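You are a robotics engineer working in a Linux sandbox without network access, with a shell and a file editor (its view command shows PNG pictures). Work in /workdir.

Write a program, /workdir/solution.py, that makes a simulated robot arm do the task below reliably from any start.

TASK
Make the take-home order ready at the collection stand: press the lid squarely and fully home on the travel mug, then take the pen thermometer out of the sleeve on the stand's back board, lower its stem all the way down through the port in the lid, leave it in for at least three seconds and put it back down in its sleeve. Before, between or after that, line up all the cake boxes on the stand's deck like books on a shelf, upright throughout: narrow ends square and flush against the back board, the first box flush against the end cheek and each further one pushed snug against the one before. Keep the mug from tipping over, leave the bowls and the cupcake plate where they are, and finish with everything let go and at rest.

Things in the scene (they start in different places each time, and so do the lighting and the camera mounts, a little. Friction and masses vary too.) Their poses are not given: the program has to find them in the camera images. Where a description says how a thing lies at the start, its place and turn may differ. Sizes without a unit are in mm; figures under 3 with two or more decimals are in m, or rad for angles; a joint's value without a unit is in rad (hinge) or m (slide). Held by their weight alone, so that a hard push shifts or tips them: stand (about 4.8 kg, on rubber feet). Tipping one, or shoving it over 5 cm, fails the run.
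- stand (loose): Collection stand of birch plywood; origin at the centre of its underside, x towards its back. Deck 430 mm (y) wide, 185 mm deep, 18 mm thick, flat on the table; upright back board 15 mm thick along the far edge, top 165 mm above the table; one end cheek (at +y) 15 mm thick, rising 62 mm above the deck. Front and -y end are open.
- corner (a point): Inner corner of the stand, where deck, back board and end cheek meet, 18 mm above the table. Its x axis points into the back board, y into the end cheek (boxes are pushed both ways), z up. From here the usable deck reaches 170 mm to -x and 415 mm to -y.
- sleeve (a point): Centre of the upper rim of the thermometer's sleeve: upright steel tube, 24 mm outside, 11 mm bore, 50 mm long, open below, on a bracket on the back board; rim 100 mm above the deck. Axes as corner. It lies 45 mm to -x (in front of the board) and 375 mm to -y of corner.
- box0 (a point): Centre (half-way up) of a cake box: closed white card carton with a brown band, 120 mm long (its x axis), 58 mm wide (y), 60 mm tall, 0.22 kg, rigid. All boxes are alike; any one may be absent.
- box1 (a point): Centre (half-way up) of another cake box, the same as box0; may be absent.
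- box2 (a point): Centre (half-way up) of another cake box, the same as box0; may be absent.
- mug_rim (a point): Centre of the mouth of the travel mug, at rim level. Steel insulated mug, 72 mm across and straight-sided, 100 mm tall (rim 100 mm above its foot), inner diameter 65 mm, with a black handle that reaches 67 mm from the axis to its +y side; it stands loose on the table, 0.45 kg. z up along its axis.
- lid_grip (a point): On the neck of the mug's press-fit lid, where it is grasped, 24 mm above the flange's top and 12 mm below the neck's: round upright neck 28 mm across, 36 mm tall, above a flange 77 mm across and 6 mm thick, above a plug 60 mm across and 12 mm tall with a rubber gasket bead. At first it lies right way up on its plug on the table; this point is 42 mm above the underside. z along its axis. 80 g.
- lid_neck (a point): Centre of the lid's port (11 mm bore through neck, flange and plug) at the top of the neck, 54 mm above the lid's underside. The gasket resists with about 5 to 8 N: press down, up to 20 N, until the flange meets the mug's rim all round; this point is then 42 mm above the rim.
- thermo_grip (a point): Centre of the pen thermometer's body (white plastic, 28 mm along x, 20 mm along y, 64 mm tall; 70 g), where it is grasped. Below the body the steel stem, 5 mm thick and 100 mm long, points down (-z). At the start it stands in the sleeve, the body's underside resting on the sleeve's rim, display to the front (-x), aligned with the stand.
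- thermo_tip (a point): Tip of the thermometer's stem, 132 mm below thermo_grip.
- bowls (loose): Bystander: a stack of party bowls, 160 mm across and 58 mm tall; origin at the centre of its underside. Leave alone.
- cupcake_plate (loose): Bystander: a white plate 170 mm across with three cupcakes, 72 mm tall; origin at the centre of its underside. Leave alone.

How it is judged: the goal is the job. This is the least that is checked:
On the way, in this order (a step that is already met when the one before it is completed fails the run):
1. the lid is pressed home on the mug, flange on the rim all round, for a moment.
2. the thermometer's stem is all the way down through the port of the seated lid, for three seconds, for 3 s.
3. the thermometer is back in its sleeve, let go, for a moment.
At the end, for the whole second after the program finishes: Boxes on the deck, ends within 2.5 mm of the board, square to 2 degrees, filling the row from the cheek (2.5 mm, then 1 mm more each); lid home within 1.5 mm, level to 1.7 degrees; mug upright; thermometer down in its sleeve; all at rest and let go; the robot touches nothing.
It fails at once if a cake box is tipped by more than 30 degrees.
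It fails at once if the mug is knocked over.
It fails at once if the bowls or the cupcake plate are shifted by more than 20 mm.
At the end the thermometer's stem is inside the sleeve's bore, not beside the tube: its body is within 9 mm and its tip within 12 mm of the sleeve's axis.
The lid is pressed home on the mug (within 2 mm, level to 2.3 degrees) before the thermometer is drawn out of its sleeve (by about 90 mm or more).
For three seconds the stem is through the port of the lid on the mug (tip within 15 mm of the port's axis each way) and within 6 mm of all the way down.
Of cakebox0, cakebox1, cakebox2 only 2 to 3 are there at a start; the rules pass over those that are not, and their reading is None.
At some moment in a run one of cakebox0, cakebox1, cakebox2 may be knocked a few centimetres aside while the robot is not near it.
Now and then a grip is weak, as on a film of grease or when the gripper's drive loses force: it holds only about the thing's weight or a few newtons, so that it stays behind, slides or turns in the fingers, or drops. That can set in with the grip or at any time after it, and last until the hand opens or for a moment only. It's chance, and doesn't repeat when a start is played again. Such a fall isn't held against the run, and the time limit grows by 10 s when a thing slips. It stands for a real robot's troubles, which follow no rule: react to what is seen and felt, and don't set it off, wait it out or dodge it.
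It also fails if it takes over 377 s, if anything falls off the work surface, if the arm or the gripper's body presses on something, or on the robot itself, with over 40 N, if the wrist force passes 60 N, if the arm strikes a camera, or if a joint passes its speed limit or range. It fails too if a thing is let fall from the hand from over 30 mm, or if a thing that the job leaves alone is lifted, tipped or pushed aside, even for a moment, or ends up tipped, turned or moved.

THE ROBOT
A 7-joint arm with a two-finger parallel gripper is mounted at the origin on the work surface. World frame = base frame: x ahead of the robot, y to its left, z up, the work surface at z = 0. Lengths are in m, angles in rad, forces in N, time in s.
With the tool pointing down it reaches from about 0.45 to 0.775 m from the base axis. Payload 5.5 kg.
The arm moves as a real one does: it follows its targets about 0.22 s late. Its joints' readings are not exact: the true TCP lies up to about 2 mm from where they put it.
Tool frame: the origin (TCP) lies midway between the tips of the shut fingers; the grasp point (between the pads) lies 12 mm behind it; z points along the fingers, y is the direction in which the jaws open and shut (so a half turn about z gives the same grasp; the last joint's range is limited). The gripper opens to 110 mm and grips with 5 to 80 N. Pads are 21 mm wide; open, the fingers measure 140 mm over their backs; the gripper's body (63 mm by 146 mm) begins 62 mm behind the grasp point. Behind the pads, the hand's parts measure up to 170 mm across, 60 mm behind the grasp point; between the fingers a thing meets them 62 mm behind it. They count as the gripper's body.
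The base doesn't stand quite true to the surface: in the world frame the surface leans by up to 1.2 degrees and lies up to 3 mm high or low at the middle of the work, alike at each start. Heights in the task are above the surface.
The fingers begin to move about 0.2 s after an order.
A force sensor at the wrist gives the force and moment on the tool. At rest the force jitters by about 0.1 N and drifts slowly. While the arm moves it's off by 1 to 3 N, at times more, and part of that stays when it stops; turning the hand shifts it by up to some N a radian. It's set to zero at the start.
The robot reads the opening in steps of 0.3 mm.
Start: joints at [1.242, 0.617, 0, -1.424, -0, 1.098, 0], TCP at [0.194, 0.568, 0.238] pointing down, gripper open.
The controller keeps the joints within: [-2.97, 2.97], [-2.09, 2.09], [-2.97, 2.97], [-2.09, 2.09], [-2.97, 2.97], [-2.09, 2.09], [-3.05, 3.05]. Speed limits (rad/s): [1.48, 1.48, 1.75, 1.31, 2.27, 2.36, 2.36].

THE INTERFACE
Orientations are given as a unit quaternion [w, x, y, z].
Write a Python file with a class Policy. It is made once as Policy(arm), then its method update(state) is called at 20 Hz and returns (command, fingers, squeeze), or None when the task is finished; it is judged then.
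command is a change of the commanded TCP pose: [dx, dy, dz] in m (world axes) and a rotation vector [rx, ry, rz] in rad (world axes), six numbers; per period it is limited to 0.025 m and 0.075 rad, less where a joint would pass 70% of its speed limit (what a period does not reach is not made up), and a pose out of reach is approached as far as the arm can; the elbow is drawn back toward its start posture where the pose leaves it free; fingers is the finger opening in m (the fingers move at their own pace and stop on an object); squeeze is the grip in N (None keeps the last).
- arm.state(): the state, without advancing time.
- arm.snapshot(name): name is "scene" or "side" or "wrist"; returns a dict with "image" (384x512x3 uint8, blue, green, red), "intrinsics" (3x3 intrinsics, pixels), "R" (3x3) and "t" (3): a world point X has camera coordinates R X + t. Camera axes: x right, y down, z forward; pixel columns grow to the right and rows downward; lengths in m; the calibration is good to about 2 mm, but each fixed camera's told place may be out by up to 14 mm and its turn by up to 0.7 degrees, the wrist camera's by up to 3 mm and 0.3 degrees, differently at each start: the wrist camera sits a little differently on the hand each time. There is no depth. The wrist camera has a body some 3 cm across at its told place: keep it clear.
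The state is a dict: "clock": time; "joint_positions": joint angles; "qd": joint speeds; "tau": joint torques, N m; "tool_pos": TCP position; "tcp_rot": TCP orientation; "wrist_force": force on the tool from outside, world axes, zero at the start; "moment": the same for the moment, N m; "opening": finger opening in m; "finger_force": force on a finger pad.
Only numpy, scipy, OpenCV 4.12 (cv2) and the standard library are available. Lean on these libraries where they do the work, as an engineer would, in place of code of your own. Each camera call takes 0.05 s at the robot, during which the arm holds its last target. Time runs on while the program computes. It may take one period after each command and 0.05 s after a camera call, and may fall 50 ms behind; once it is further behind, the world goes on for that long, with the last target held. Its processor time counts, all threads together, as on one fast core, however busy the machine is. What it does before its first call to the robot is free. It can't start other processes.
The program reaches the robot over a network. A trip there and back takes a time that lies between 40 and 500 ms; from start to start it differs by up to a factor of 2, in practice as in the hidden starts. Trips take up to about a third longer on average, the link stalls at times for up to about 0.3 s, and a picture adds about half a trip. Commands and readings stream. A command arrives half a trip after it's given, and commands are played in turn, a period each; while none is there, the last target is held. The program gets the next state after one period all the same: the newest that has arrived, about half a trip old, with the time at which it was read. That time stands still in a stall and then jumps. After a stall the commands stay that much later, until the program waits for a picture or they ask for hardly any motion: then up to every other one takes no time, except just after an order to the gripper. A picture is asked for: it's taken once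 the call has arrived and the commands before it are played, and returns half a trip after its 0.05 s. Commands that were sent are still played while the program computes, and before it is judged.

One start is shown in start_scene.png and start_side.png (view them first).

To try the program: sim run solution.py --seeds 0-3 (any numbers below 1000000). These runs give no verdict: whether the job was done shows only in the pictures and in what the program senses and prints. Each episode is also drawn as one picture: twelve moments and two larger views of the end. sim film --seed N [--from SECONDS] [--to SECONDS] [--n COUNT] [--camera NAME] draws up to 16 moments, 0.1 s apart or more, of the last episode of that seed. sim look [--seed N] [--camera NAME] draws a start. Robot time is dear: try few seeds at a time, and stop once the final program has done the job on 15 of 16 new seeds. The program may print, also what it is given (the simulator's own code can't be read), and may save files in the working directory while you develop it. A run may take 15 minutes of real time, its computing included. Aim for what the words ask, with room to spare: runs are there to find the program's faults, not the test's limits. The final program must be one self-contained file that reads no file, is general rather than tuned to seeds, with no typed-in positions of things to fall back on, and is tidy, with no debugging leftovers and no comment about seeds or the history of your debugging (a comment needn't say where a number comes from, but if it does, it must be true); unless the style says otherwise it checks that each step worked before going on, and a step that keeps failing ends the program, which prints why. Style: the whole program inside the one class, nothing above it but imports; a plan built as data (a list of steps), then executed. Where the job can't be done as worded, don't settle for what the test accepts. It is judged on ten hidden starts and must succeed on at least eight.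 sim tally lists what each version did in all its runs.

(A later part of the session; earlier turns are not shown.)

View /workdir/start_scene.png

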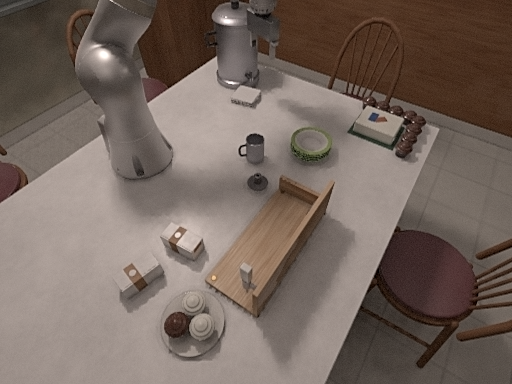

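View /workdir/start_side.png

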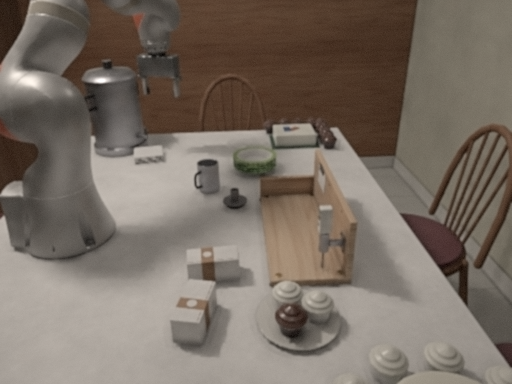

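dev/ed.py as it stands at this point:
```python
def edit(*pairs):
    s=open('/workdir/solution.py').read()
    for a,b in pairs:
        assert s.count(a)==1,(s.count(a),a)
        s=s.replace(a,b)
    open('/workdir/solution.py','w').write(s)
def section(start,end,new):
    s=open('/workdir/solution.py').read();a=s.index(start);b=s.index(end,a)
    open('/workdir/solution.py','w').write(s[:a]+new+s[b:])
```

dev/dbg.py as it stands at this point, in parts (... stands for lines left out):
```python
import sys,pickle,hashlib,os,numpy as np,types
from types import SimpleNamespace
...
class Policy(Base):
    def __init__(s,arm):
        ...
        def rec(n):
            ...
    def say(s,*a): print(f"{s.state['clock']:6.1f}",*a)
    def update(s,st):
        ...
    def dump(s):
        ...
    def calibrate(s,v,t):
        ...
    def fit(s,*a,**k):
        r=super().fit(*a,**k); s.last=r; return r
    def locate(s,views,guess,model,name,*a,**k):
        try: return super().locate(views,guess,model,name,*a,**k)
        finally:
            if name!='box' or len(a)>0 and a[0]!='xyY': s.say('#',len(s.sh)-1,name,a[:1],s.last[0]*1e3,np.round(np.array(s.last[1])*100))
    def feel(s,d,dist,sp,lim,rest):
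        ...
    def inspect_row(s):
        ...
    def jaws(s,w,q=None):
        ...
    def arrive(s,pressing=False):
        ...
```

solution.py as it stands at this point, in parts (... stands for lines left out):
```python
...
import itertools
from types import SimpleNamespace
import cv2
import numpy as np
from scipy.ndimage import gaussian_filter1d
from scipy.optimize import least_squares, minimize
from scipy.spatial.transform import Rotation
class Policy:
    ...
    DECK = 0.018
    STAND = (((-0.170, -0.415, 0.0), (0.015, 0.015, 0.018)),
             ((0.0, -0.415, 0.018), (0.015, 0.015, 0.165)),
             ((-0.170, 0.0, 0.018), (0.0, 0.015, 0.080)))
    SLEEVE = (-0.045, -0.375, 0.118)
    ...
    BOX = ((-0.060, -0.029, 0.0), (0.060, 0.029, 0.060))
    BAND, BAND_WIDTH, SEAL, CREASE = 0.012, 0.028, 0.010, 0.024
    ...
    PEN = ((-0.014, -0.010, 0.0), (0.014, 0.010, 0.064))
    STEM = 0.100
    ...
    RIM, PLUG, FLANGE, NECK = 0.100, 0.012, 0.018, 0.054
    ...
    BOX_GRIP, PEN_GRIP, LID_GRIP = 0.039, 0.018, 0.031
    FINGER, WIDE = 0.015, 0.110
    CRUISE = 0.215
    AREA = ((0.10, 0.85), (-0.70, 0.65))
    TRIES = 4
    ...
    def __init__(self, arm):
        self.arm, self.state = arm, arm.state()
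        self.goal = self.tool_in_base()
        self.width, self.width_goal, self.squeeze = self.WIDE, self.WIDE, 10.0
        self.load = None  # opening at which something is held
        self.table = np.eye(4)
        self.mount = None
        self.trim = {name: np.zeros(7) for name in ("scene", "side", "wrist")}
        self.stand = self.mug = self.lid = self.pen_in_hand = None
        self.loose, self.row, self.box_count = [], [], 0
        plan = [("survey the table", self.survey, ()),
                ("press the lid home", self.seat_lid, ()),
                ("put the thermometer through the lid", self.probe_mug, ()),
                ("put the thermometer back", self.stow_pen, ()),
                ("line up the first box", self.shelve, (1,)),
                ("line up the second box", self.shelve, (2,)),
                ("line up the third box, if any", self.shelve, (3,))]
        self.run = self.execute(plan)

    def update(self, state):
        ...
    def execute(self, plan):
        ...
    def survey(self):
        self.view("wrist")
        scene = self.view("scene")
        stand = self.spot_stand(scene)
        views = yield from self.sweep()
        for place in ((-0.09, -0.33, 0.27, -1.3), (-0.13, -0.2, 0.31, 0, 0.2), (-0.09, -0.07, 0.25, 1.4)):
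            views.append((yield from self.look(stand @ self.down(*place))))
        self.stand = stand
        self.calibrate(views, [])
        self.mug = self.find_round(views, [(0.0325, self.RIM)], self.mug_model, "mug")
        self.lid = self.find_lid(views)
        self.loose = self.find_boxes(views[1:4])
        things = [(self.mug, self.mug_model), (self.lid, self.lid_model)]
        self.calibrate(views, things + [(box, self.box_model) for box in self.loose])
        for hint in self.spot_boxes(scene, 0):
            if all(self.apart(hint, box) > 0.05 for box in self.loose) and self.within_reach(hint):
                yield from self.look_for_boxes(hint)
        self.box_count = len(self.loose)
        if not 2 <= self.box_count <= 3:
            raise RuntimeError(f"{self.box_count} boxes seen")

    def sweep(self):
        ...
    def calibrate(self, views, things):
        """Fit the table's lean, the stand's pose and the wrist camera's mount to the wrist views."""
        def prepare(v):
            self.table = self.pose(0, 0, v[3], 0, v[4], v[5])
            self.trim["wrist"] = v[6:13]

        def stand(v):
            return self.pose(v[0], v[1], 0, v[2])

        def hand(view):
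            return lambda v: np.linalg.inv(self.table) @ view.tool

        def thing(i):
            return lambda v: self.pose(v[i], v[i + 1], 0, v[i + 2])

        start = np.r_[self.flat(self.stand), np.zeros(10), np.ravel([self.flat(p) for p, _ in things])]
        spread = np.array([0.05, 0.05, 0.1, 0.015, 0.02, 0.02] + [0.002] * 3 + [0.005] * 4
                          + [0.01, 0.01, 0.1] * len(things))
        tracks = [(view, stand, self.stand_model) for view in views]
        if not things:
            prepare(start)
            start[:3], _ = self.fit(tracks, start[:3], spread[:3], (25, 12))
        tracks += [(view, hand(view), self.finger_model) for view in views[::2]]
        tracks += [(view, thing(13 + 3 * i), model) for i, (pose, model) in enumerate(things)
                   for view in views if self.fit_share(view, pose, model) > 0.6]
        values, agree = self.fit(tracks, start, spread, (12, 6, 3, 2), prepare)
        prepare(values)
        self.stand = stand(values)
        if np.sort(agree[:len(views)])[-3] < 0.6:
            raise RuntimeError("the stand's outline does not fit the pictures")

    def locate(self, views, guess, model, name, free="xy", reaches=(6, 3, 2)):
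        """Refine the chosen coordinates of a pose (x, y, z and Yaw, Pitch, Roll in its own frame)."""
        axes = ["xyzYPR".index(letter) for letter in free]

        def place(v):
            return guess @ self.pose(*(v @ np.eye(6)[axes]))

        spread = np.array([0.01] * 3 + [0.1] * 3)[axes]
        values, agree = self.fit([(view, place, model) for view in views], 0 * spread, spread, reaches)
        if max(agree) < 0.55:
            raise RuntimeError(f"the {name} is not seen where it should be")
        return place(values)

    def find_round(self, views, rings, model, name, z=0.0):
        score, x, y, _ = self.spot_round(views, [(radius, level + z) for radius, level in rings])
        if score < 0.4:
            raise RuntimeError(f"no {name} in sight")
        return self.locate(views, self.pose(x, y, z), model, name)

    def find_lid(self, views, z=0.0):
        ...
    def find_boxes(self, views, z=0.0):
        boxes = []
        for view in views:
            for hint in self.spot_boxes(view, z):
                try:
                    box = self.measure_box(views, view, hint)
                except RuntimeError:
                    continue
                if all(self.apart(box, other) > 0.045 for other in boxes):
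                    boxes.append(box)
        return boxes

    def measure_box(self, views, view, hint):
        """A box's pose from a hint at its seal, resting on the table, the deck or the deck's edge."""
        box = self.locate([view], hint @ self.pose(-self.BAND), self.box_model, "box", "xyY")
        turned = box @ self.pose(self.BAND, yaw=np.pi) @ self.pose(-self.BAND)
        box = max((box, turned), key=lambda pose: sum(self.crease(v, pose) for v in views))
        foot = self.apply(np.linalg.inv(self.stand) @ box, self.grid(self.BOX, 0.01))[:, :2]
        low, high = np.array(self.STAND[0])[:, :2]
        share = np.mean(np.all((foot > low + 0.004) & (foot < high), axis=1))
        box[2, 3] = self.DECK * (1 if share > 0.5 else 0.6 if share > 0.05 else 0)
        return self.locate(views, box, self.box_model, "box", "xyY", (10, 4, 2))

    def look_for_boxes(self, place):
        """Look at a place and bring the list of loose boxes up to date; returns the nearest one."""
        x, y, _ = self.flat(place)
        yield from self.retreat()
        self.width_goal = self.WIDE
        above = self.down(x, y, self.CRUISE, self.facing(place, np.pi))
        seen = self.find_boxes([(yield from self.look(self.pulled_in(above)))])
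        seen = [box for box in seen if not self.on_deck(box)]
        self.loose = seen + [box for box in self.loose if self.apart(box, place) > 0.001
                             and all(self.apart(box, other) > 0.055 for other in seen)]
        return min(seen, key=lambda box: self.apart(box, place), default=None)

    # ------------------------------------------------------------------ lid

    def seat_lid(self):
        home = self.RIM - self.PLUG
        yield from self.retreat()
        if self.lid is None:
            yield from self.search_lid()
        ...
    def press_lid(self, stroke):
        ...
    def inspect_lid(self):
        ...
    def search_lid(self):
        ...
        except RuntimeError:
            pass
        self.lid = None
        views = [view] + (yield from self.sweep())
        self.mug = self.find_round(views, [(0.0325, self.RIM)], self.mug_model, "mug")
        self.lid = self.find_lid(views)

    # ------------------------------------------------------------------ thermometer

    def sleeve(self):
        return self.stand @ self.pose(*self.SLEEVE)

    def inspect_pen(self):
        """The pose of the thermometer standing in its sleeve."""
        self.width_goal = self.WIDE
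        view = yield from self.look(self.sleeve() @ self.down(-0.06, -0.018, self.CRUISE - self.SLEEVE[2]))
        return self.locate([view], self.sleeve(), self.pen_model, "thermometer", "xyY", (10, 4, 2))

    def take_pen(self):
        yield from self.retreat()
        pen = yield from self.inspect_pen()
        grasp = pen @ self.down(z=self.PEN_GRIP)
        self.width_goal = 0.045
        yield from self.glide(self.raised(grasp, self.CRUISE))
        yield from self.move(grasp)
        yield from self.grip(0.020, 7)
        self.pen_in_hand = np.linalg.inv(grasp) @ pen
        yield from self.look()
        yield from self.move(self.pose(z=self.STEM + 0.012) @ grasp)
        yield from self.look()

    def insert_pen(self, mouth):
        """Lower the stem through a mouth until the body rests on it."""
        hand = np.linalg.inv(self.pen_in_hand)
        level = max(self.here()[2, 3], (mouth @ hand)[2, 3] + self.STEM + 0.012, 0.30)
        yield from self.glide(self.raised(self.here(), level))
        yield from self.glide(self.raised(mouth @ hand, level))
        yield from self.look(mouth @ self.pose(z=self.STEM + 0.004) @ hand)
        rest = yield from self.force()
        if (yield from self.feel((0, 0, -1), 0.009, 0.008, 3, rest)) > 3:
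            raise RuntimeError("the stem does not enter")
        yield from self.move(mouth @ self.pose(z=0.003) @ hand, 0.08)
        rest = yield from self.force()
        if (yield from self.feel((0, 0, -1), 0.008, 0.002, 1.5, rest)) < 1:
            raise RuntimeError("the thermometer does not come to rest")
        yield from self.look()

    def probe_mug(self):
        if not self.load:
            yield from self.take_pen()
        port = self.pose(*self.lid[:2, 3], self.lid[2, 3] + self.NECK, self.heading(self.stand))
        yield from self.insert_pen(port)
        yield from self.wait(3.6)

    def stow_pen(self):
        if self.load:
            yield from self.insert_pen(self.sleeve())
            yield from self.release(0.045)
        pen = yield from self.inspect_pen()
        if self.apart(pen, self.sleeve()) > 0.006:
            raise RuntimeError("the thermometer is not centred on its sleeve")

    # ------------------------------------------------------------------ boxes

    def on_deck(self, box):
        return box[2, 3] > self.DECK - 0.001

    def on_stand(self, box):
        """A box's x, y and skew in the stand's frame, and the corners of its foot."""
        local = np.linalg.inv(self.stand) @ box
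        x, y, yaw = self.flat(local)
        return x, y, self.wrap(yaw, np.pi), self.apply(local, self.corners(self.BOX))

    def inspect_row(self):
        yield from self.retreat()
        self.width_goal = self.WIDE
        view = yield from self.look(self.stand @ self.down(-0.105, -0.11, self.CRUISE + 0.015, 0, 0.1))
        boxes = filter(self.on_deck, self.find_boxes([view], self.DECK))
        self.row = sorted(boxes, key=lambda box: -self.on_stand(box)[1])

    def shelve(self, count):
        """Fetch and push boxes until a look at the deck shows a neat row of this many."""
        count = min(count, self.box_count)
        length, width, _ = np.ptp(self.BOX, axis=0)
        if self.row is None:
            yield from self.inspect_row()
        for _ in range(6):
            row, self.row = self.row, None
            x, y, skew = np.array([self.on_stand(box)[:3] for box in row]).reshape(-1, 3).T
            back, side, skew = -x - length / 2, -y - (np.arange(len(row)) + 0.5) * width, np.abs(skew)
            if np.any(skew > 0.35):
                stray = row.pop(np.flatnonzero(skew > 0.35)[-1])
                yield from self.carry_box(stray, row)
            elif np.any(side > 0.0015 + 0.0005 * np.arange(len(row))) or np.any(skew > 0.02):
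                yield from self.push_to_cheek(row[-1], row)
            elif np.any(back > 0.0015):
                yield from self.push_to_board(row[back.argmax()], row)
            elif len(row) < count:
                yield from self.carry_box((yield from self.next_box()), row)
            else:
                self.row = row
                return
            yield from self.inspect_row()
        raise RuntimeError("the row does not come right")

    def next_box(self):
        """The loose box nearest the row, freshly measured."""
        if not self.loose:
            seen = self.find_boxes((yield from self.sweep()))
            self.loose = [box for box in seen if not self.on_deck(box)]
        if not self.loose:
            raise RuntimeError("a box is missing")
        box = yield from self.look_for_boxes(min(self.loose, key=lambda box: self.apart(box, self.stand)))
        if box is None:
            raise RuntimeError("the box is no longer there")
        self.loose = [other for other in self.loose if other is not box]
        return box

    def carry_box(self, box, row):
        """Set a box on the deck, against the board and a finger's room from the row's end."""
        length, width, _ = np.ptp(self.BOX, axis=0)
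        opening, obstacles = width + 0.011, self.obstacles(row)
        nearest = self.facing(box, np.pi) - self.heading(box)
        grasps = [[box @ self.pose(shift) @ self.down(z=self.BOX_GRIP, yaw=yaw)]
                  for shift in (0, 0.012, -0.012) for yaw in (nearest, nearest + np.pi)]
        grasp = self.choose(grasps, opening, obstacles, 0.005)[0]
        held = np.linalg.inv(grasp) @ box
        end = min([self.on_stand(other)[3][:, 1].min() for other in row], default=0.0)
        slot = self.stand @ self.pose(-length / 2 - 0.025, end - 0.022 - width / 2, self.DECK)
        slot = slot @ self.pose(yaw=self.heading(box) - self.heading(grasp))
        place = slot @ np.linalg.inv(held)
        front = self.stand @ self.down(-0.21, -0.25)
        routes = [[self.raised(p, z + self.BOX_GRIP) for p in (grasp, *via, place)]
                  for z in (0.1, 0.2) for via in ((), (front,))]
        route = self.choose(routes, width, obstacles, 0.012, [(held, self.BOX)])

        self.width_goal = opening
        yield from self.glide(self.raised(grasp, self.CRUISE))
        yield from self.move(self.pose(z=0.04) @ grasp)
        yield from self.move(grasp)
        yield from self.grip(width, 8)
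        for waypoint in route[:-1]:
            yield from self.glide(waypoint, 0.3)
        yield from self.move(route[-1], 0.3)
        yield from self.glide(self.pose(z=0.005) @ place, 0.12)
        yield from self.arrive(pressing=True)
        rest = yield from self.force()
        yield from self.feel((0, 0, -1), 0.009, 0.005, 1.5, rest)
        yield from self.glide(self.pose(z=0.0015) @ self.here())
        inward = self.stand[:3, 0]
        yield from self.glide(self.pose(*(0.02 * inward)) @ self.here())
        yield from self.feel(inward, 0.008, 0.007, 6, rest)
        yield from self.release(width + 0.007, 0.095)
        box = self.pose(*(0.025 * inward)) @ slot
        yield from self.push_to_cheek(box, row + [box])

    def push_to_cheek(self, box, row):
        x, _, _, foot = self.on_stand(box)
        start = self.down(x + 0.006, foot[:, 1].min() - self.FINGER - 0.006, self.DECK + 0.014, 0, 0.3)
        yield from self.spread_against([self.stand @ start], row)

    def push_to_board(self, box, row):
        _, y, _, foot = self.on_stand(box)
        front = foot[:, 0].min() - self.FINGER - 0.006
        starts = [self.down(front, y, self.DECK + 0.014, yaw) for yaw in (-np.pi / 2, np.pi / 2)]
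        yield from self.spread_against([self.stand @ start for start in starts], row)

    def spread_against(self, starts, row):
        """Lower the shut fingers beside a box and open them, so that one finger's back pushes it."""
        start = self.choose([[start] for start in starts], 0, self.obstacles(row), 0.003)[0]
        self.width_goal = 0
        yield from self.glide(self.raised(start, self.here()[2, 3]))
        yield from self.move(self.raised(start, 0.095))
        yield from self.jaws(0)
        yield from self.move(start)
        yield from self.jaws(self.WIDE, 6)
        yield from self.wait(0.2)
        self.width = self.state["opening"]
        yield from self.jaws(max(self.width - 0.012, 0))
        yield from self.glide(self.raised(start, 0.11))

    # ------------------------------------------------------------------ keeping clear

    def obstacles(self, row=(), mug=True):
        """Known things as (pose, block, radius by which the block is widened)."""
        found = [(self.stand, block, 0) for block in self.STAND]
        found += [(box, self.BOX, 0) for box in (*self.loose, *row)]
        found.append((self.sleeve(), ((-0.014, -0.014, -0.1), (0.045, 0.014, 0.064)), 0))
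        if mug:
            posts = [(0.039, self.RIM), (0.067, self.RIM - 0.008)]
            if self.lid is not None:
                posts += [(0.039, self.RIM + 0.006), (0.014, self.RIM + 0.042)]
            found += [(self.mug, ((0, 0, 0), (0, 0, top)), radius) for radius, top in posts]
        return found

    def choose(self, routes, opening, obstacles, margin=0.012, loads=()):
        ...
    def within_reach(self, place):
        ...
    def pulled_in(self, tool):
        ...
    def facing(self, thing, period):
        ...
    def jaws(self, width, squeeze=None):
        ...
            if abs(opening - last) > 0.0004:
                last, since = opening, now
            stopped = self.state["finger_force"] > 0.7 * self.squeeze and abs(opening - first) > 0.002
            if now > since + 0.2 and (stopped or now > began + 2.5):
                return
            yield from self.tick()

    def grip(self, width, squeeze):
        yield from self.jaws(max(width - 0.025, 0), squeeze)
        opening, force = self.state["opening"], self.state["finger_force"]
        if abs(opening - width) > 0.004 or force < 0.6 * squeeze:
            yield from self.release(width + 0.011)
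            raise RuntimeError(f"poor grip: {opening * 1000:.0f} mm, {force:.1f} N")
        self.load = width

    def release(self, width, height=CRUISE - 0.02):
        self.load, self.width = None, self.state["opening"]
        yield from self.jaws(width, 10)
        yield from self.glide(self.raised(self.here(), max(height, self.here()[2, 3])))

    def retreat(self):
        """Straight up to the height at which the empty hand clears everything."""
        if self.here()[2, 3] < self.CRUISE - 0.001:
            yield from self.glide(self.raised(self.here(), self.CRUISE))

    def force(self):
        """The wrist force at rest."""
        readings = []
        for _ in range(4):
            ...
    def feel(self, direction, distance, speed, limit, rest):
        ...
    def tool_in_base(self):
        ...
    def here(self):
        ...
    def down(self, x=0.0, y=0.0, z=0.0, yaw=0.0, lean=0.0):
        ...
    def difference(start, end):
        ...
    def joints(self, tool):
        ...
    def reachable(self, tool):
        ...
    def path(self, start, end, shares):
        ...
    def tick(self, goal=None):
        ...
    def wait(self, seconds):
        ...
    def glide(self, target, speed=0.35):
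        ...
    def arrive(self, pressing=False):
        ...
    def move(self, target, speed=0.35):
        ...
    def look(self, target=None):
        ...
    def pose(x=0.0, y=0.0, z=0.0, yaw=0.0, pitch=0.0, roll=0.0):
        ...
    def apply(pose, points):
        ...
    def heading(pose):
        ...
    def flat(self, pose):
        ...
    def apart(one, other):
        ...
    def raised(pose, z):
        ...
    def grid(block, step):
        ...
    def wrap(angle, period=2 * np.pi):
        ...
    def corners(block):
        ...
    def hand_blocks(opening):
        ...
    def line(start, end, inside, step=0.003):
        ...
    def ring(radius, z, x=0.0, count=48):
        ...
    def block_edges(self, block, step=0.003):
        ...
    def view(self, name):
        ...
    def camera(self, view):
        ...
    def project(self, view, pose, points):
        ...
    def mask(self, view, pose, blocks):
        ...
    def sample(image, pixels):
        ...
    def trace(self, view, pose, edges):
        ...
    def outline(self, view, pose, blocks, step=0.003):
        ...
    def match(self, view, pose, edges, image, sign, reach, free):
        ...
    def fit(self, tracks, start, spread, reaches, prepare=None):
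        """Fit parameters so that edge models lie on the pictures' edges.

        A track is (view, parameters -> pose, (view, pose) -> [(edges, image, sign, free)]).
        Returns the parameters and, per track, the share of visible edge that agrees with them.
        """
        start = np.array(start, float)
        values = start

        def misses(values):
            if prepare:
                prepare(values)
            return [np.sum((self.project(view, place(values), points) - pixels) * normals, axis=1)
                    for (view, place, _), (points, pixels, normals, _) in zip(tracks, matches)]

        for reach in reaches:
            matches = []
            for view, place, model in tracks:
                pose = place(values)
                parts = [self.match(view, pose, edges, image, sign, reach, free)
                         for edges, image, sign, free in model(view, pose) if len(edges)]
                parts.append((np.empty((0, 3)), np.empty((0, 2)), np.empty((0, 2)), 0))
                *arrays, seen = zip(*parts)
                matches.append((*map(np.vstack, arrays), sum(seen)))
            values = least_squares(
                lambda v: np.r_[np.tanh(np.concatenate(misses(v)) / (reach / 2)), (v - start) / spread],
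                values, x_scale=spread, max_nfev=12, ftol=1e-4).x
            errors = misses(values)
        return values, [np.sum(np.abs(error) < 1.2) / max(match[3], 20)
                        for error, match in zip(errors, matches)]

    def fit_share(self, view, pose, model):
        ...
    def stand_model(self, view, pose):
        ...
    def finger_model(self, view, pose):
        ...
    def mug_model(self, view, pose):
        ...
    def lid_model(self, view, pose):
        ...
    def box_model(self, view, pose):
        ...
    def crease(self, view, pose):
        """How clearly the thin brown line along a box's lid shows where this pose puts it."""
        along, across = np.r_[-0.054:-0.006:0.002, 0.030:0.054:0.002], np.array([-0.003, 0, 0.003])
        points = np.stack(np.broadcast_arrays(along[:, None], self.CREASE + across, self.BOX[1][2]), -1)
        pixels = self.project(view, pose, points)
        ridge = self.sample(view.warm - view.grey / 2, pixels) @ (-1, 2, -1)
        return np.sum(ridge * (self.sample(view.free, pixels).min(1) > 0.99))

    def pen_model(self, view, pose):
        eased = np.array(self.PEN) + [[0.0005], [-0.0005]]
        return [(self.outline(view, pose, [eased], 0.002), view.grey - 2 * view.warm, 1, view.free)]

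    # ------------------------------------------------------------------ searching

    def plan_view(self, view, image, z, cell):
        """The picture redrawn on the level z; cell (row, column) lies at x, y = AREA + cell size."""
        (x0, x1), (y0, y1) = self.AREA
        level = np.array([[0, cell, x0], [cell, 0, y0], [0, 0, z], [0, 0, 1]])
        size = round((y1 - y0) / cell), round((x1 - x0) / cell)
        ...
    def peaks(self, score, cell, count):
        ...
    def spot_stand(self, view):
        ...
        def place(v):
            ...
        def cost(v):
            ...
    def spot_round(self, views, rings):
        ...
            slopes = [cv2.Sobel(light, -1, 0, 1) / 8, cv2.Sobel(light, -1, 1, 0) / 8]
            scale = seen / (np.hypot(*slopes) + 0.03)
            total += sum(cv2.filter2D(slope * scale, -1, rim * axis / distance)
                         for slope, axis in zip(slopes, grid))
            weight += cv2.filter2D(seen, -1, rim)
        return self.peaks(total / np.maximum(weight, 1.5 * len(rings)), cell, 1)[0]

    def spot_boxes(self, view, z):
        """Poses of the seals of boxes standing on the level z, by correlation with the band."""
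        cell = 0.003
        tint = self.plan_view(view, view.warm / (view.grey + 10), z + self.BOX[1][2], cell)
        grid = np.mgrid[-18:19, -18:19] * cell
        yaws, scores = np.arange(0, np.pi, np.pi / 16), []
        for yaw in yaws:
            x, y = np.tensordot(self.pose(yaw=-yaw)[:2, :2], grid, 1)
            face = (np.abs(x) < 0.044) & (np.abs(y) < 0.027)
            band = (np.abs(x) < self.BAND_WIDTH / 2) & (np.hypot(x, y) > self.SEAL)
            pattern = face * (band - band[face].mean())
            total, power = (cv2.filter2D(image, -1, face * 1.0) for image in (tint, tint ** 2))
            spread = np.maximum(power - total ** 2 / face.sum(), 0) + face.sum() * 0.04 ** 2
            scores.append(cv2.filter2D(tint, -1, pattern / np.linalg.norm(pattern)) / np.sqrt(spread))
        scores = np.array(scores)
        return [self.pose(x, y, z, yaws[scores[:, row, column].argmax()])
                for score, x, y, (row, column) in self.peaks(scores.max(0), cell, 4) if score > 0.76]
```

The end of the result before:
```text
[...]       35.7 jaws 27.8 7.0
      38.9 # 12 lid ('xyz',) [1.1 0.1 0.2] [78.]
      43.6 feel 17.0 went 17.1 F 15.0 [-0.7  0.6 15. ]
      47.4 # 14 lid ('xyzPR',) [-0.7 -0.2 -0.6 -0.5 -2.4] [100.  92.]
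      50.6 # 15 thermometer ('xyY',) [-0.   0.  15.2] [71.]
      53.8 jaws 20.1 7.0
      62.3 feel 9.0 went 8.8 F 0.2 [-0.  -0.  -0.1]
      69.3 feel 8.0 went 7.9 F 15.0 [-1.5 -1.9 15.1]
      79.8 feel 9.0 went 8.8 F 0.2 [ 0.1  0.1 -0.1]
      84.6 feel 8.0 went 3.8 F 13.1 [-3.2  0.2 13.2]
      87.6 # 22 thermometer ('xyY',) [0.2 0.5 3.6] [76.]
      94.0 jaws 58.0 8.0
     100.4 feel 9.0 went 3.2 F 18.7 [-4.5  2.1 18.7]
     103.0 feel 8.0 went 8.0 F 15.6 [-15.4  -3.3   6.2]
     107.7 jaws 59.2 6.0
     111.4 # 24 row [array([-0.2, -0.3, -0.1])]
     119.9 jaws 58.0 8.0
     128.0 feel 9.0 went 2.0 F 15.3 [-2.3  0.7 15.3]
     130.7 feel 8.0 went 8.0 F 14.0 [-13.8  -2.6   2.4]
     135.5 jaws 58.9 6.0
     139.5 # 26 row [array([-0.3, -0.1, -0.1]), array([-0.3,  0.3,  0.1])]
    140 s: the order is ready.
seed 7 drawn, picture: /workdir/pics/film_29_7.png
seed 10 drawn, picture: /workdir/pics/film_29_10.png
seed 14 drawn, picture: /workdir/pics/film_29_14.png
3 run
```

```bash
cd /workdir/dev; cat > t6.py <<'E'
exec(open('rp.py').read())
ims=[]
for key,o in(('e0c4c25',0),('e601925',0),('05f9825',1),('68007',0)):
    p,V=load(key)
    for i in(14,21):
        P=p.locate([V[i+o]],p.sleeve(),p.pen_model,'x','xyY',(10,4,2));ims.append(crop(p,V[i+o],P,p.pen_model(V[i+o],P)[0][0][:,0],45))
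    for i in(15,16,17,19): ims.append(crop(p,V[i+o],np.eye(4),np.zeros((1,3)),90,(295,250)))
mont(ims,6,s=.51)
E
python3 t6.py
```

View /workdir/m.png

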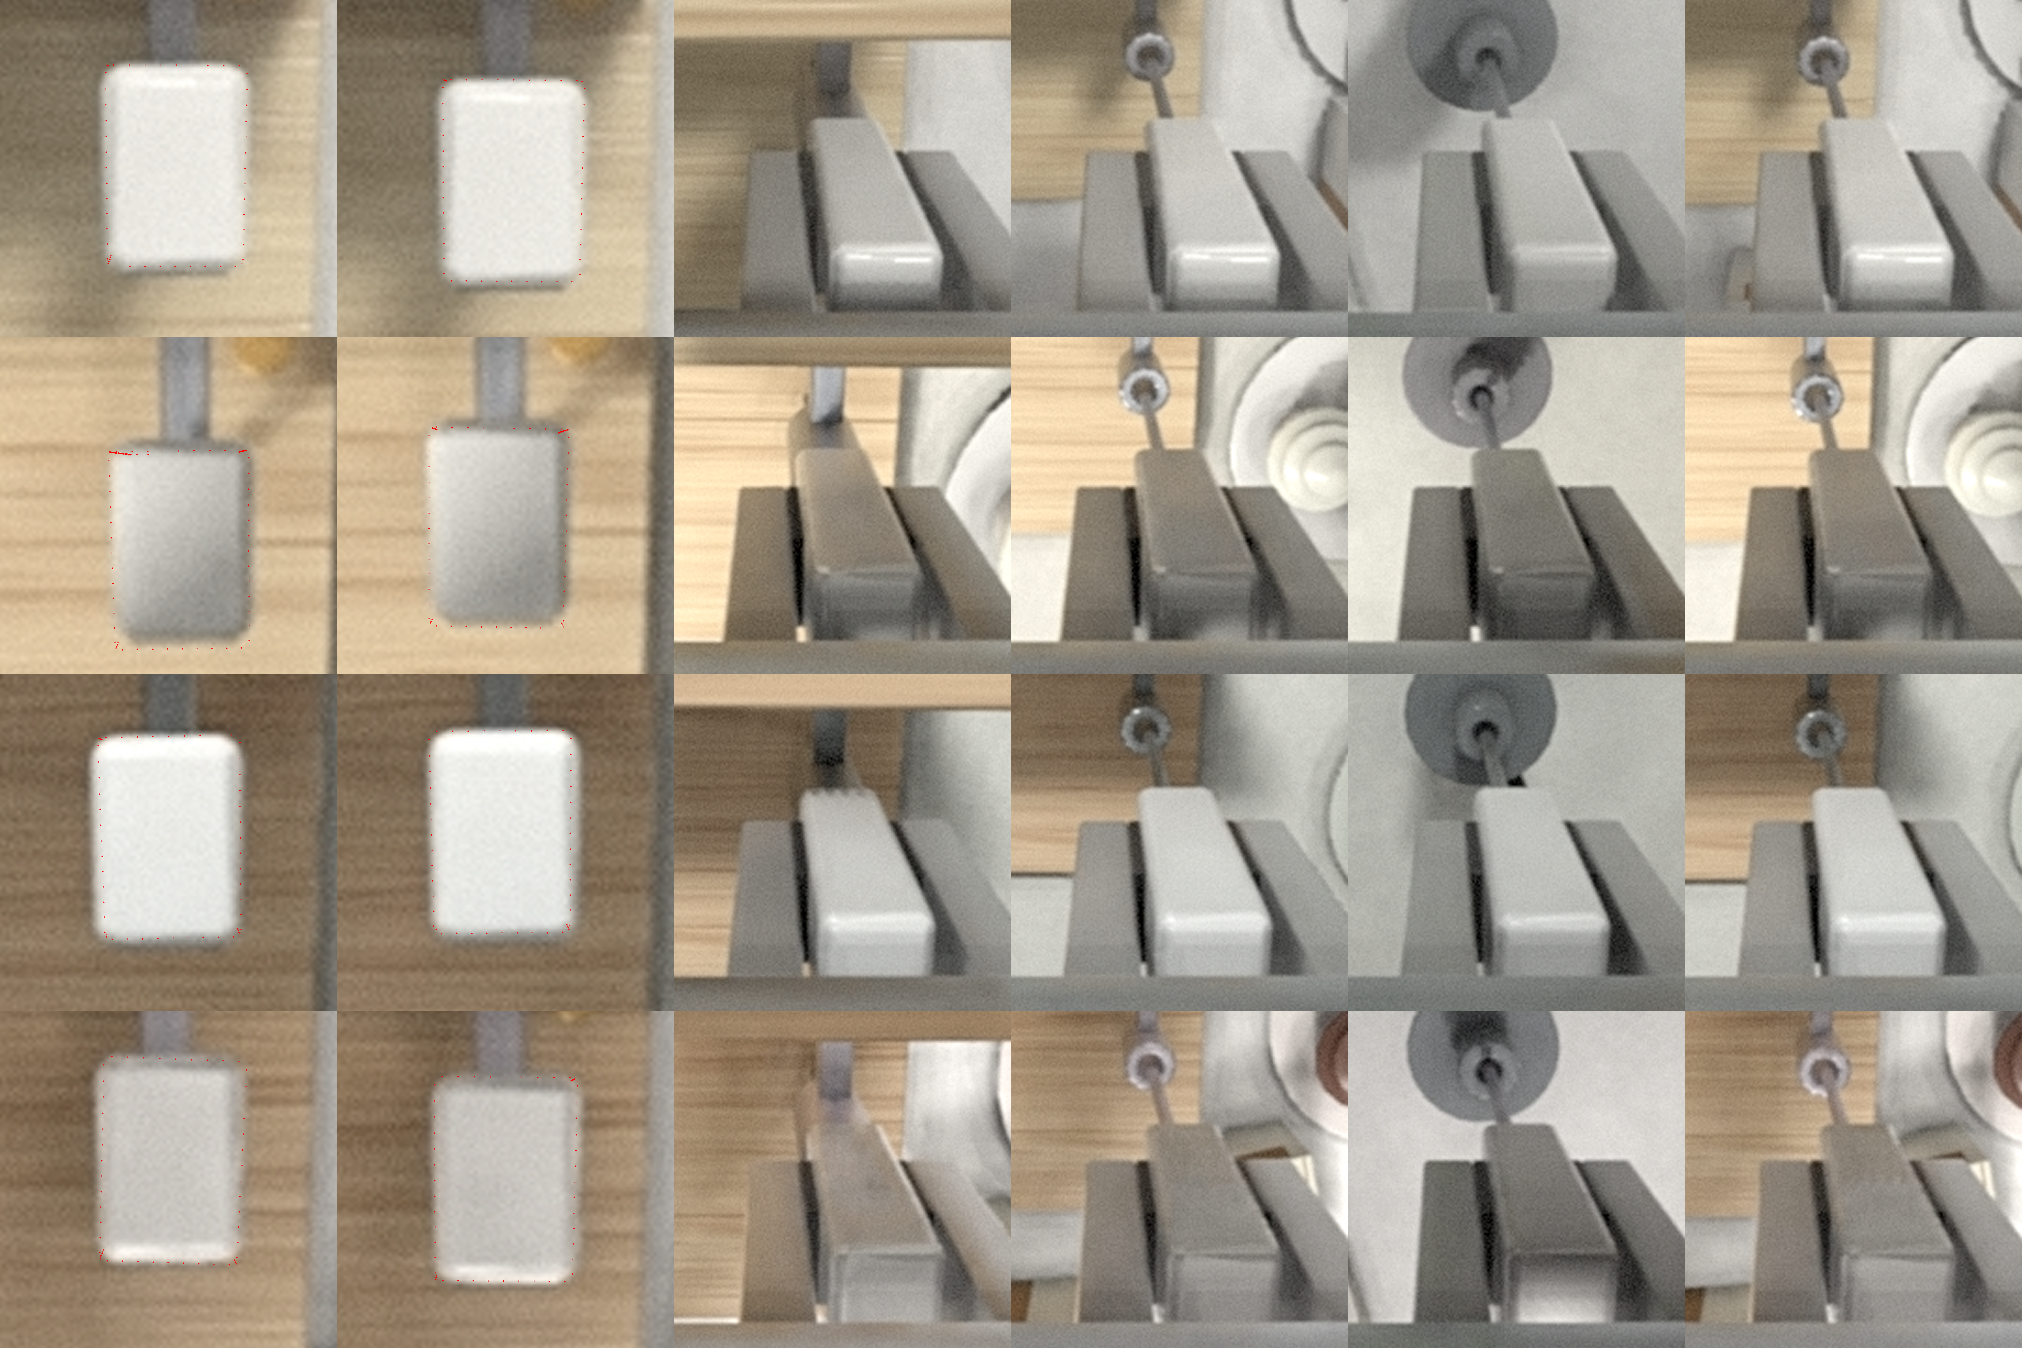

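```bash
cd /workdir/dev; python3 - <<'E'
from ed import *
section('    # ------------------------------------------------------------------ thermometer','    # ------------------------------------------------------------------ boxes','''    # ------------------------------------------------------------------ thermometer

    def sleeve(self):
        return self.stand @ self.pose(*self.SLEEVE)

    def port(self):
        return self.lid @ self.pose(z=self.NECK, yaw=self.heading(self.stand))

    def probe_mug(self):
        """Keep the stem all the way down in the mug for well over three seconds."""
        if not self.load:
            yield from self.take_pen()
        yield from self.insert_pen(self.port())
        yield from self.wait(3.6)

    def stow_pen(self):
        if not self.load:
            yield from self.take_pen()
        yield from self.insert_pen(self.sleeve())
        yield from self.release(0.045)
        if (yield from self.pen_standing_in(self.sleeve(), self.pen_over_wood)) is None:
            raise RuntimeError("the thermometer is not in its sleeve")

    def pen_standing_in(self, mouth, model):
        """The thermometer's pose if it stands in this mouth, else None."""
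        self.width_goal = self.WIDE
        above = self.pulled_in(mouth @ self.down(-0.06, -0.018, 0.105))
        yield from self.retreat(above[2, 3])
        view = yield from self.look(above)
        guesses = [mouth @ self.pose(yaw=yaw) for yaw in (0, 0.4, -0.4, 0.8, -0.8, 1.2, -1.2, 1.57)]
        pen = self.best_fit([view], guesses, model, "xyY", (10, 4, 2))
        return pen if pen is not None and self.apart(pen, mouth) < 0.006 else None

    def take_pen(self):
        """Grasp the thermometer from above, wherever it is."""
        pen = yield from self.pen_standing_in(self.sleeve(), self.pen_over_wood)
        if pen is None:
            pen = yield from self.pen_standing_in(self.port(), self.pen_over_lid)
        if pen is None:
            yield from self.rescue_pen()
            pen = yield from self.pen_standing_in(self.port(), self.pen_over_lid)
        if pen is None:
            raise RuntimeError("the thermometer is lost")
        pen = self.pose(*pen[:3, 3], self.facing(pen, np.pi))
        grasp = pen @ self.down(z=self.PEN_GRIP)
        self.width_goal = 0.045
        yield from self.glide(self.raised(grasp, self.here()[2, 3]))
        yield from self.move(grasp)
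        yield from self.grip(0.020, 7)
        self.pen_in_hand = np.linalg.inv(grasp) @ pen

    def insert_pen(self, mouth):
        """Lower the stem through a mouth until the body rests on it, feeling for the hole."""
        def tool(x, y, z):
            return mouth @ self.pose(x, y, z) @ np.linalg.inv(self.pen_in_hand)

        downward = (0, 0, -1)
        level = tool(0, 0, self.port()[2, 3] - mouth[2, 3] + self.STEM + 0.03)[2, 3]
        yield from self.glide(self.raised(self.here(), level), 0.25)
        yield from self.glide(self.raised(tool(0, 0, 0), level))
        yield from self.arrive()
        rest = yield from self.force()
        for x, y in ((0, 0), (1, 0), (-1, 0), (2, 0), (-2, 0), (0, 1), (0, -1)):
            x, y = 0.004 * x, 0.004 * y
            yield from self.glide(tool(x, y, self.STEM + 0.004))
            if (yield from self.feel(downward, 0.011, 0.007, 4, rest)) < 4:
                break
            # The tip stands on the mouth's rim, and the body has slid up in the pads.
            rise = mouth[2, 3] + self.STEM - (self.here() @ self.pen_in_hand)[2, 3]
            self.pen_in_hand = self.pen_in_hand @ self.pose(z=rise)
            yield from self.glide(tool(x, y, self.STEM + 0.004))
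        else:
            raise RuntimeError("the stem does not find the hole")
        yield from self.glide(tool(0, 0, 0.003), 0.08)
        if (yield from self.feel(downward, 0.012, 0.003, 2, rest)) < 1.2:
            raise RuntimeError("the thermometer does not come to rest")
        rise = mouth[2, 3] - (self.here() @ self.pen_in_hand)[2, 3]
        self.pen_in_hand = self.pen_in_hand @ self.pose(z=rise)

    def rescue_pen(self):
        """Stand a fallen thermometer in the lid's port, where it can be grasped from above again.

        It is laid on the deck, grasped with the hand at a slant, and swung upright.
        A lying frame is on the surface under the body's centre, x towards the tip.
        """
        lying = yield from self.find_fallen_pen()
        obstacles, slant = self.obstacles(), np.pi / 4
        yaw = self.facing(lying, np.pi) - self.heading(lying)
        grasps = [[lying @ self.down(shift, 0, 0.008, yaw + turn)]
                  for shift in (0.012, -0.005, -0.02) for turn in (0, np.pi)]
        grasp = self.choose(grasps, 0.046, obstacles, 0.004)[0]
        held = np.linalg.inv(grasp) @ lying
        beds = [self.stand @ self.pose(x, y, self.DECK, yaw) for x in (-0.12, -0.10, -0.14)
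                for y, yaw in ((-0.17, np.pi / 2), (-0.22, -np.pi / 2), (-0.15, -np.pi / 2))]
        askew = self.down(0.012, 0, 0.013, 0, slant)
        routes = [[bed @ self.pose(z=0.001) @ np.linalg.inv(held), bed @ askew] for bed in beds]
        place, regrasp = self.choose(routes, 0.046, obstacles, 0.004)

        self.width_goal = 0.046
        yield from self.move(self.raised(grasp, self.CRUISE))
        yield from self.move(grasp)
        yield from self.grip(0.024, 8, 0.006)
        width = self.load
        yield from self.glide(self.raised(grasp, 0.19))
        yield from self.move(self.raised(place, 0.19))
        yield from self.glide(place, 0.15)
        yield from self.arrive(pressing=True)
        yield from self.release(0.046, 0.12)
        yield from self.move(self.raised(regrasp, 0.12))
        yield from self.move(regrasp, 0.15)
        yield from self.grip(width, 8)
        axis = (0.048 - width) / 2
        self.pen_in_hand = np.linalg.inv(askew) @ self.pose(0.032, 0, axis, 0, -np.pi / 2)
        hand = np.linalg.inv(self.pen_in_hand)
        yaws = self.facing(self.mug, 1e-6) + np.array([-1.6, 1.6, -1.2, 1.2, -2, 2, -0.8, 0.8])
        mouths = [self.pose(*self.port()[:3, 3], yaw) for yaw in
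                  sorted(yaws, key=lambda yaw: abs(yaw - self.heading(regrasp)))]
        routes = [[mouth @ self.pose(z=self.STEM + 0.03) @ hand, mouth @ hand] for mouth in mouths]
        above, inserted = self.choose(routes, width, obstacles, 0.004)
        yield from self.glide(self.raised(regrasp, above[2, 3]))
        yield from self.move(above)
        yield from self.insert_pen(inserted @ self.pen_in_hand)
        yield from self.release(0.05, 0.25)

    def find_fallen_pen(self):
        """Take the survey pictures again and look for the thermometer's shape in what has changed."""
        views, hints = [], []
        for before in self.survey_views:
            views.append((yield from self.look(np.linalg.inv(self.table) @ before.tool)))
            hints.append(self.spot_lying_pen(views[-1], before))
        for _, hint in sorted(hints, key=lambda hint: -hint[0])[:3]:
            above = self.pulled_in(self.down(*hint[:2, 3], self.CRUISE, self.facing(hint, np.pi) + 0.0))
            guesses = [hint @ self.pose(x, 0) for x in (0, -0.006, 0.006)]
            lying = self.best_fit(views, guesses, self.lying_pen_model, "xyY", (6, 3, 2))
            if lying is not None:
                return lying
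        raise RuntimeError("the thermometer is nowhere to be seen")

''')
section('    def inspect_row(self)','    def push_to_cheek(self','''    def inspect_row(self):
        yield from self.retreat()
        self.width_goal = self.WIDE
        view = yield from self.look(self.stand @ self.down(-0.105, -0.11, self.CRUISE + 0.015, 0, 0.1))
        boxes = filter(self.on_deck, self.find_boxes([view], self.DECK))
        self.row = sorted(boxes, key=lambda box: -self.on_stand(box)[1])
        self.loose = [box for box in self.loose if self.is_new(box, self.row)]

    def shelve(self, count):
        """Fetch and push boxes until a look at the deck shows a neat row of this many."""
        count = min(count, self.box_count)
        length, width, _ = np.ptp(self.BOX, axis=0)
        if self.row is None:
            yield from self.inspect_row()
        for _ in range(7):
            row, self.row = self.row, None
            rank = np.arange(len(row))
            x, y, skew = np.array([self.on_stand(box)[:3] for box in row]).reshape(-1, 3).T
            back, side, skew = -x - length / 2, -y - (rank + 0.5) * width, np.abs(skew)
            strays = [i for i in rank[(skew > 0.15) | (back > 0.03) | (side > 0.1)]
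                      if self.box_grasp(row[i], row[:i] + row[i + 1:])]
            if strays:
                yield from self.carry_box(row.pop(strays[-1]), row)
            elif np.any(back > 0.015):
                yield from self.push_to_board(row[back.argmax()], row)
            elif np.any(side > 0.0013 + 0.0005 * rank) or np.any(skew > 0.02):
                yield from self.push_to_cheek(row[-1], row)
            elif np.any(back > 0.001):
                yield from self.push_to_board(row[back.argmax()], row)
            elif len(row) < count:
                yield from self.carry_box((yield from self.next_box(row)), row)
            else:
                self.row = row
                return
            yield from self.inspect_row()
        raise RuntimeError("the row does not come right")

    def next_box(self, row):
        """The nearest loose box that the fingers fit around, freshly measured."""
        for _ in range(4):
            if not self.loose:
                seen = self.find_boxes((yield from self.sweep())) + self.spot_boxes(self.view("scene"), 0)
                for box in seen:
                    if self.within_reach(box) and self.is_new(box, row + self.loose):
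                        self.loose.append(box)
            if not self.loose:
                break
            wanted = min(self.loose, key=lambda box: (not self.box_grasp(box, row), self.apart(box, self.stand)))
            box = yield from self.look_for_boxes(wanted, row)
            if box is not None:
                return box
        raise RuntimeError("a box is missing")

    def box_grasp(self, box, row):
        """Tool pose and opening for taking a box, or None. A fallen box gets more room if there is any."""
        width = np.ptp(self.BOX, axis=0)[1]
        yaw = self.facing(box, np.pi) - self.heading(box)
        grasps = [[box @ self.down(shift, 0, self.BOX_GRIP, yaw + turn)]
                  for shift in (0, 0.012, -0.012) for turn in (0, np.pi)]
        for spare in (0.03, 0.011) if box[2, 3] > 0 else (0.011,):
            try:
                return self.choose(grasps, width + spare, self.obstacles(row, but=box), 0.005)[0], width + spare
            except RuntimeError:
                continue
        return None

    def slot_after(self, row):
        """Where the next box is set down: short of the board, a finger's room from the row's end."""
        end = min([self.on_stand(box)[3][:, 1].min() for box in row], default=0.0)
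        return self.stand @ self.pose(self.BOX[0][0] - 0.025, end + self.BOX[0][1] - 0.022, self.DECK)

    def carry_box(self, box, row):
        """Set a box on the deck, slide it against the board and push it up to the row."""
        width = np.ptp(self.BOX, axis=0)[1]
        grasp, opening = self.box_grasp(box, row) or (None, None)
        if grasp is None:
            raise RuntimeError("there is no room for the fingers beside the box")
        held = np.linalg.inv(grasp) @ self.pose(*box[:3, 3], self.heading(grasp))
        place = self.slot_after(row) @ np.linalg.inv(held)
        front = self.stand @ self.down(-0.21, -0.25)
        routes = [[self.raised(pose, z + self.BOX_GRIP) for pose in (grasp, *via, place)]
                  for z in (0.1, 0.2) for via in ((), (front,))]
        route = self.choose(routes, width, self.obstacles(row, but=box), 0.012, [(held, self.BOX)])

        self.width_goal = opening
        yield from self.move(self.raised(grasp, self.CRUISE))
        yield from self.move(grasp)
        yield from self.grip(width, 8)
        self.loose = [other for other in self.loose if other is not box]
        try:
            for waypoint in route[:-1]:
                yield from self.glide(waypoint, 0.3)
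            view = yield from self.look(route[-1])
            if row and self.best_fit([view], row[-1:], self.box_model, "xy", (4, 2)) is None:
                # The row has been knocked since it was last seen: keep well away from its end.
                place = self.pose(*(-0.07 * self.stand[:3, 1])) @ place
                yield from self.move(self.raised(place, route[-1][2, 3]))
            yield from self.set_against_board(place)
        except RuntimeError:
            self.loose.append(self.pose(*self.state["tool_pos"][:2], 0, self.heading(self.here())))
            raise
        box = self.raised(self.here() @ held, self.DECK)
        yield from self.release(width + 0.007, 0.095)
        yield from self.push_to_cheek(box, row + [box])

    def set_against_board(self, place):
        inward = self.stand[:3, 0]
        rest = yield from self.force()
        yield from self.glide(self.pose(z=0.005) @ place, 0.12)
        yield from self.feel((0, 0, -1), 0.009, 0.005, 3, rest)
        yield from self.glide(self.pose(z=0.0015) @ self.here())
        yield from self.glide(self.pose(*(0.02 * inward)) @ self.here())
        yield from self.feel(inward, 0.007, 0.007, 8, rest)

''')
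section('    def locate(self','    def find_round(self','''    def best_fit(self, views, guesses, model, free="xy", reaches=(6, 3, 2)):
        """The best pose near the guesses, or None. Free are x, y, z and Yaw, Pitch, Roll as listed."""
        axes = ["xyzYPR".index(letter) for letter in free]
        spread = np.array([0.01] * 3 + [0.1] * 3)[axes]
        best, most = None, 0.5
        for guess in guesses:
            def place(v):
                return guess @ self.pose(*(v @ np.eye(6)[axes]))

            values, agree = self.fit([(view, place, model) for view in views], 0 * spread, spread, reaches)
            if max(agree) > most:
                best, most = place(values), max(agree)
            if most > 0.8:
                break
        return best

    def locate(self, views, guess, model, name, free="xy", reaches=(6, 3, 2)):
        pose = self.best_fit(views, [guess], model, free, reaches)
        if pose is None:
            raise RuntimeError(f"the {name} is not seen where it should be")
        return pose

''')
section('    def look_for_boxes(self','    # ------------------------------------------------------------------ lid','''    def is_new(self, box, known):
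        return all(self.apart(box, other) > 0.05 for other in known)

    def look_for_boxes(self, place, row=()):
        """Look at a place and bring the list of loose boxes up to date; returns the nearest one."""
        yield from self.retreat()
        self.width_goal = self.WIDE
        above = self.down(*place[:2, 3], self.CRUISE, self.facing(place, np.pi))
        view = yield from self.look(self.pulled_in(above))
        seen = [box for box in self.find_boxes([view]) if self.is_new(box, row)]
        self.loose = seen + [box for box in self.loose if box is not place and self.is_new(box, seen)]
        nearest = min(seen, key=lambda box: self.apart(box, place), default=None)
        return nearest if seen and self.apart(nearest, place) < 0.06 else None

''')
section('    def pen_model(self','    # ------------------------------------------------------------------ searching','''    def pen_outline(self, view, pose):
        return self.outline(view, pose, [np.array(self.PEN) + [[0.0004], [-0.0004]]], 0.002)

    def pen_over_wood(self, view, pose):
        return [(self.pen_outline(view, pose), 100 * view.warm / (view.grey + 10), -1, view.free)]

    def pen_over_lid(self, view, pose):
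        return [(self.pen_outline(view, pose), view.grey, 0, view.free)]

    def lying_pen_model(self, view, pose):
        body = self.outline(view, pose, [((-0.032, -0.012, 0.002), (0.032, 0.012, 0.023))])
        stem = [self.line((0.04, y, 0.012), (0.13, y, 0.012), (0.085, 0, 0.012)) for y in (-0.0025, 0.0025)]
        return [(np.vstack([body, *stem]), view.grey, 0, view.free)]

''')
edit(('''        if all(self.apart(box, other) > 0.045 for other in boxes):''','''        if self.is_new(box, boxes):'''),
("if all(self.apart(hint, box) > 0.05 for box in self.loose) and self.within_reach(hint):","if self.is_new(hint, self.loose) and self.within_reach(hint):"),
("        self.stand = stand\n","        self.stand, self.survey_views = stand, views\n"),
("        self.loose, self.row, self.box_count = [], [], 0\n","        self.survey_views, self.loose, self.row, self.box_count = [], [], [], 0\n"),
("def obstacles(self, row=(), mug=True):","def obstacles(self, row=(), mug=True, but=None):"),
("for box in (*self.loose, *row)]","for box in (*self.loose, *row) if box is not but]"),
('''    def grip(self, width, squeeze):''','''    def grip(self, width, squeeze, tolerance=0.004):'''),
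("abs(opening - width) > 0.004 or force","abs(opening - width) > tolerance or force"),
("        self.load = width\n","        self.load = opening\n"),
('''    def retreat(self):
        """Straight up to the height at which the empty hand clears everything."""
        if self.here()[2, 3] < self.CRUISE - 0.001:
            yield from self.glide(self.raised(self.here(), self.CRUISE))''','''    def retreat(self, height=CRUISE):
        """Straight up to a height at which the empty hand clears everything."""
        if self.here()[2, 3] < height - 0.001:
            yield from self.glide(self.raised(self.here(), height))'''),
("np.abs(error) < 1.2","np.abs(error) < 1.4"),
('''    def spot_boxes(self, view, z):''','''    def spot_lying_pen(self, view, before):
        """Score and frame of the best match to a lying thermometer among the changes in a picture."""
        cell = 0.002
        change = np.log((view.grey + 10) / (before.grey + 10))
        change = np.abs(cv2.GaussianBlur(change, (0, 0), 1) - cv2.GaussianBlur(change, (0, 0), 15))
        change = np.minimum(change + cv2.GaussianBlur(np.abs(view.warm - before.warm), (0, 0), 1) / 150, 0.2)
        plan = self.plan_view(view, change * view.free, 0.02, cell)
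        grid = np.mgrid[-68:69, -68:69] * cell
        found = []
        for yaw in np.arange(0, 2 * np.pi, np.pi / 36):
            x, y = np.tensordot(self.pose(yaw=-yaw)[:2, :2], grid, 1)
            body, stem = (np.abs(x) < 0.034) & (np.abs(y) < 0.014), (np.abs(x - 0.083) < 0.047) & (np.abs(y) < 0.003)
            flank = (np.abs(x - 0.083) < 0.047) & (np.abs(np.abs(y) - 0.009) < 0.003)
            pattern = stem / stem.sum() - flank / flank.sum() + 0.7 * body / body.sum()
            found.append((*self.peaks(cv2.filter2D(plan, -1, pattern), cell, 1)[0][:3], yaw))
        score, x, y, yaw = max(found)
        eye = np.linalg.inv(view.told @ self.table)[:3, 3]
        level = self.DECK * (self.deck_share(self.pose(x, y), np.zeros((1, 3))) > 0.5)
        x, y, _ = eye + ((x, y, 0.02) - eye) * (eye[2] - level - 0.012) / (eye[2] - 0.02)
        return score, self.pose(x, y, level, yaw)

    def spot_boxes(self, view, z):'''),
('''        foot = self.apply(np.linalg.inv(self.stand) @ box, self.grid(self.BOX, 0.01))[:, :2]
        low, high = np.array(self.STAND[0])[:, :2]
        share = np.mean(np.all((foot > low + 0.004) & (foot < high), axis=1))
''','''        share = self.deck_share(box, self.grid(self.BOX, 0.01))
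'''),
('''    def is_new(self''','''    def deck_share(self, pose, points):
        """The share of a thing's points that lie over the deck."""
        foot = self.apply(np.linalg.inv(self.stand) @ pose, points)[:, :2]
        low, high = np.array(self.STAND[0])[:, :2]
        return np.mean(np.all((foot > low + 0.004) & (foot < high), axis=1))

    def is_new(self'''),
("            above = self.pulled_in(self.down(*hint[:2, 3], self.CRUISE, self.facing(hint, np.pi) + 0.0))\n",""),
("self.facing(self.mug, 1e-6) + np.array","np.arctan2(self.mug[1, 3], self.mug[0, 3]) + np.array"),
)
E
python3 - <<'E'
s=open('/workdir/dev/dbg.py').read()
a=s.index('    def locate');b=s.index('    def feel')
s=s[:a]+'''    def best_fit(s,views,guesses,model,*a,**k):
        r=super().best_fit(views,guesses,model,*a,**k)
        if model.__name__!='box_model' or a[0]=='xy': s.say('#',len(s.sh)-1,model.__name__,a[:1],r is not None,s.last[0]*1e3,np.round(np.array(s.last[1])*100))
        return r
    def spot_lying_pen(s,v,b):
        r=super().spot_lying_pen(v,b); s.say('hint',round(r[0],3),r[1][:3,3]*1e3,round(s.heading(r[1]),2)); return r
'''+s[b:]
open('/workdir/dev/dbg.py','w').write(s)
open('/workdir/dev/inj.py','w').write('''exec(open('/workdir/dev/dbg.py').read());Dbg=Policy
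import json
class Policy(Dbg):
    """Fault injection: let go of the n-th grip for some periods once the tool has travelled so far."""
    def __init__(s,arm):
        super().__init__(arm); s.faults=json.load(open('/workdir/dev/faults.json')); s.n=0; s.left=0
    def grip(s,*a):
        yield from super().grip(*a); s.n+=1; s.p0=s.state['tool_pos'].copy(); s.trav=0
    def update(s,st):
        c=super().update(st)
        if c is None: return c
        if s.load:
            s.trav+=np.linalg.norm(st['tool_pos']-s.p0); s.p0=st['tool_pos'].copy()
            for f in s.faults:
                if f[0]==s.n and s.trav>f[1]: s.faults.remove(f); s.left=f[2]; s.w=s.load+f[3]; s.say('INJECT',f,st['tool_pos']*1e3); break
        if s.left: s.left-=1; return c[0],s.w,c[2]
        return c
''')
E
echo '[[2,0.25,8,0.002]]' > faults.json; cd ..; sim run dev/inj.py --seeds 3 2>&1 | cut -c1-170
```

```text
seed 3: ran (87.18 s, 4.38 s of it while the program computed)
  peaks (forces smoothed over 0.04 s; joint_speed as a share of its limit): {'wrist_N': 2.96, 'joint_speed': 0.48}
  printed:
      17.8 # 8 mug_model ('xy',) True [ 0.1 -1.9] [94. 84.  0.  0.  0.  0.  0.]
      17.8 # 8 lid_model ('xy',) True [0.5 0.9] [ 72.  85.  88.  65.   0.  55. 100.]
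      17.8 key 6a3a428 table [  1.8 -17.1 999.9   1.3] trim [ 0.8  1.7 -1.8 -3.7 -1.2 -3.7 -0.9] things 3
      28.3 # 10 mug_model ('xy',) True [ 0.7 -0. ] [96.]
      30.9 # 11 lid_model ('xy',) True [-0.4 -1. ] [76.]
      34.0 jaws 26.6 7.0
    35 s: try 1 to press the lid home failed: it slipped out of the fingers
      46.9 # 16 mug_model ('xy',) True [-1.3  0. ] [94. 96. 97.  0.  0.]
      46.9 # 16 lid_model ('xy',) True [0.4 0.8] [  0.  64.  71.  89. 100.]
      51.3 # 17 mug_model ('xy',) True [ 0.2 -0.1] [94.]
      53.8 # 18 lid_model ('xy',) True [-0.4 -0.8] [82.]
      56.8 jaws 26.6 7.0
      58.8 INJECT [2, 0.25, 8, 0.002] [450.8 187.8 154.9]
      59.3 finger force 0.0
    60 s: try 2 to press the lid home failed: it slipped out of the fingers
      70.8 # 23 mug_model ('xy',) True [ 0.4 -1.2] [96. 98. 94.  0.  0.]
      70.8 # 23 lid_model ('xy',) False [-3.2  1.2] [40. 38. 22. 28.  0.]
    71 s: try 3 to press the lid home failed: the lid is not seen where it should be
      84.8 # 28 mug_model ('xy',) True [ 0.5 -1.2] [96. 96. 97.  0.  0.]
      84.8 # 28 lid_model ('xy',) False [-2.8 -0.5] [40. 38. 25. 28.  0.]
    85 s: try 4 to press the lid home failed: the lid is not seen where it should be
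    Giving up: could not press the lid home.
seed 3 drawn, picture: /workdir/pics/film_30_3.png
1 run
```

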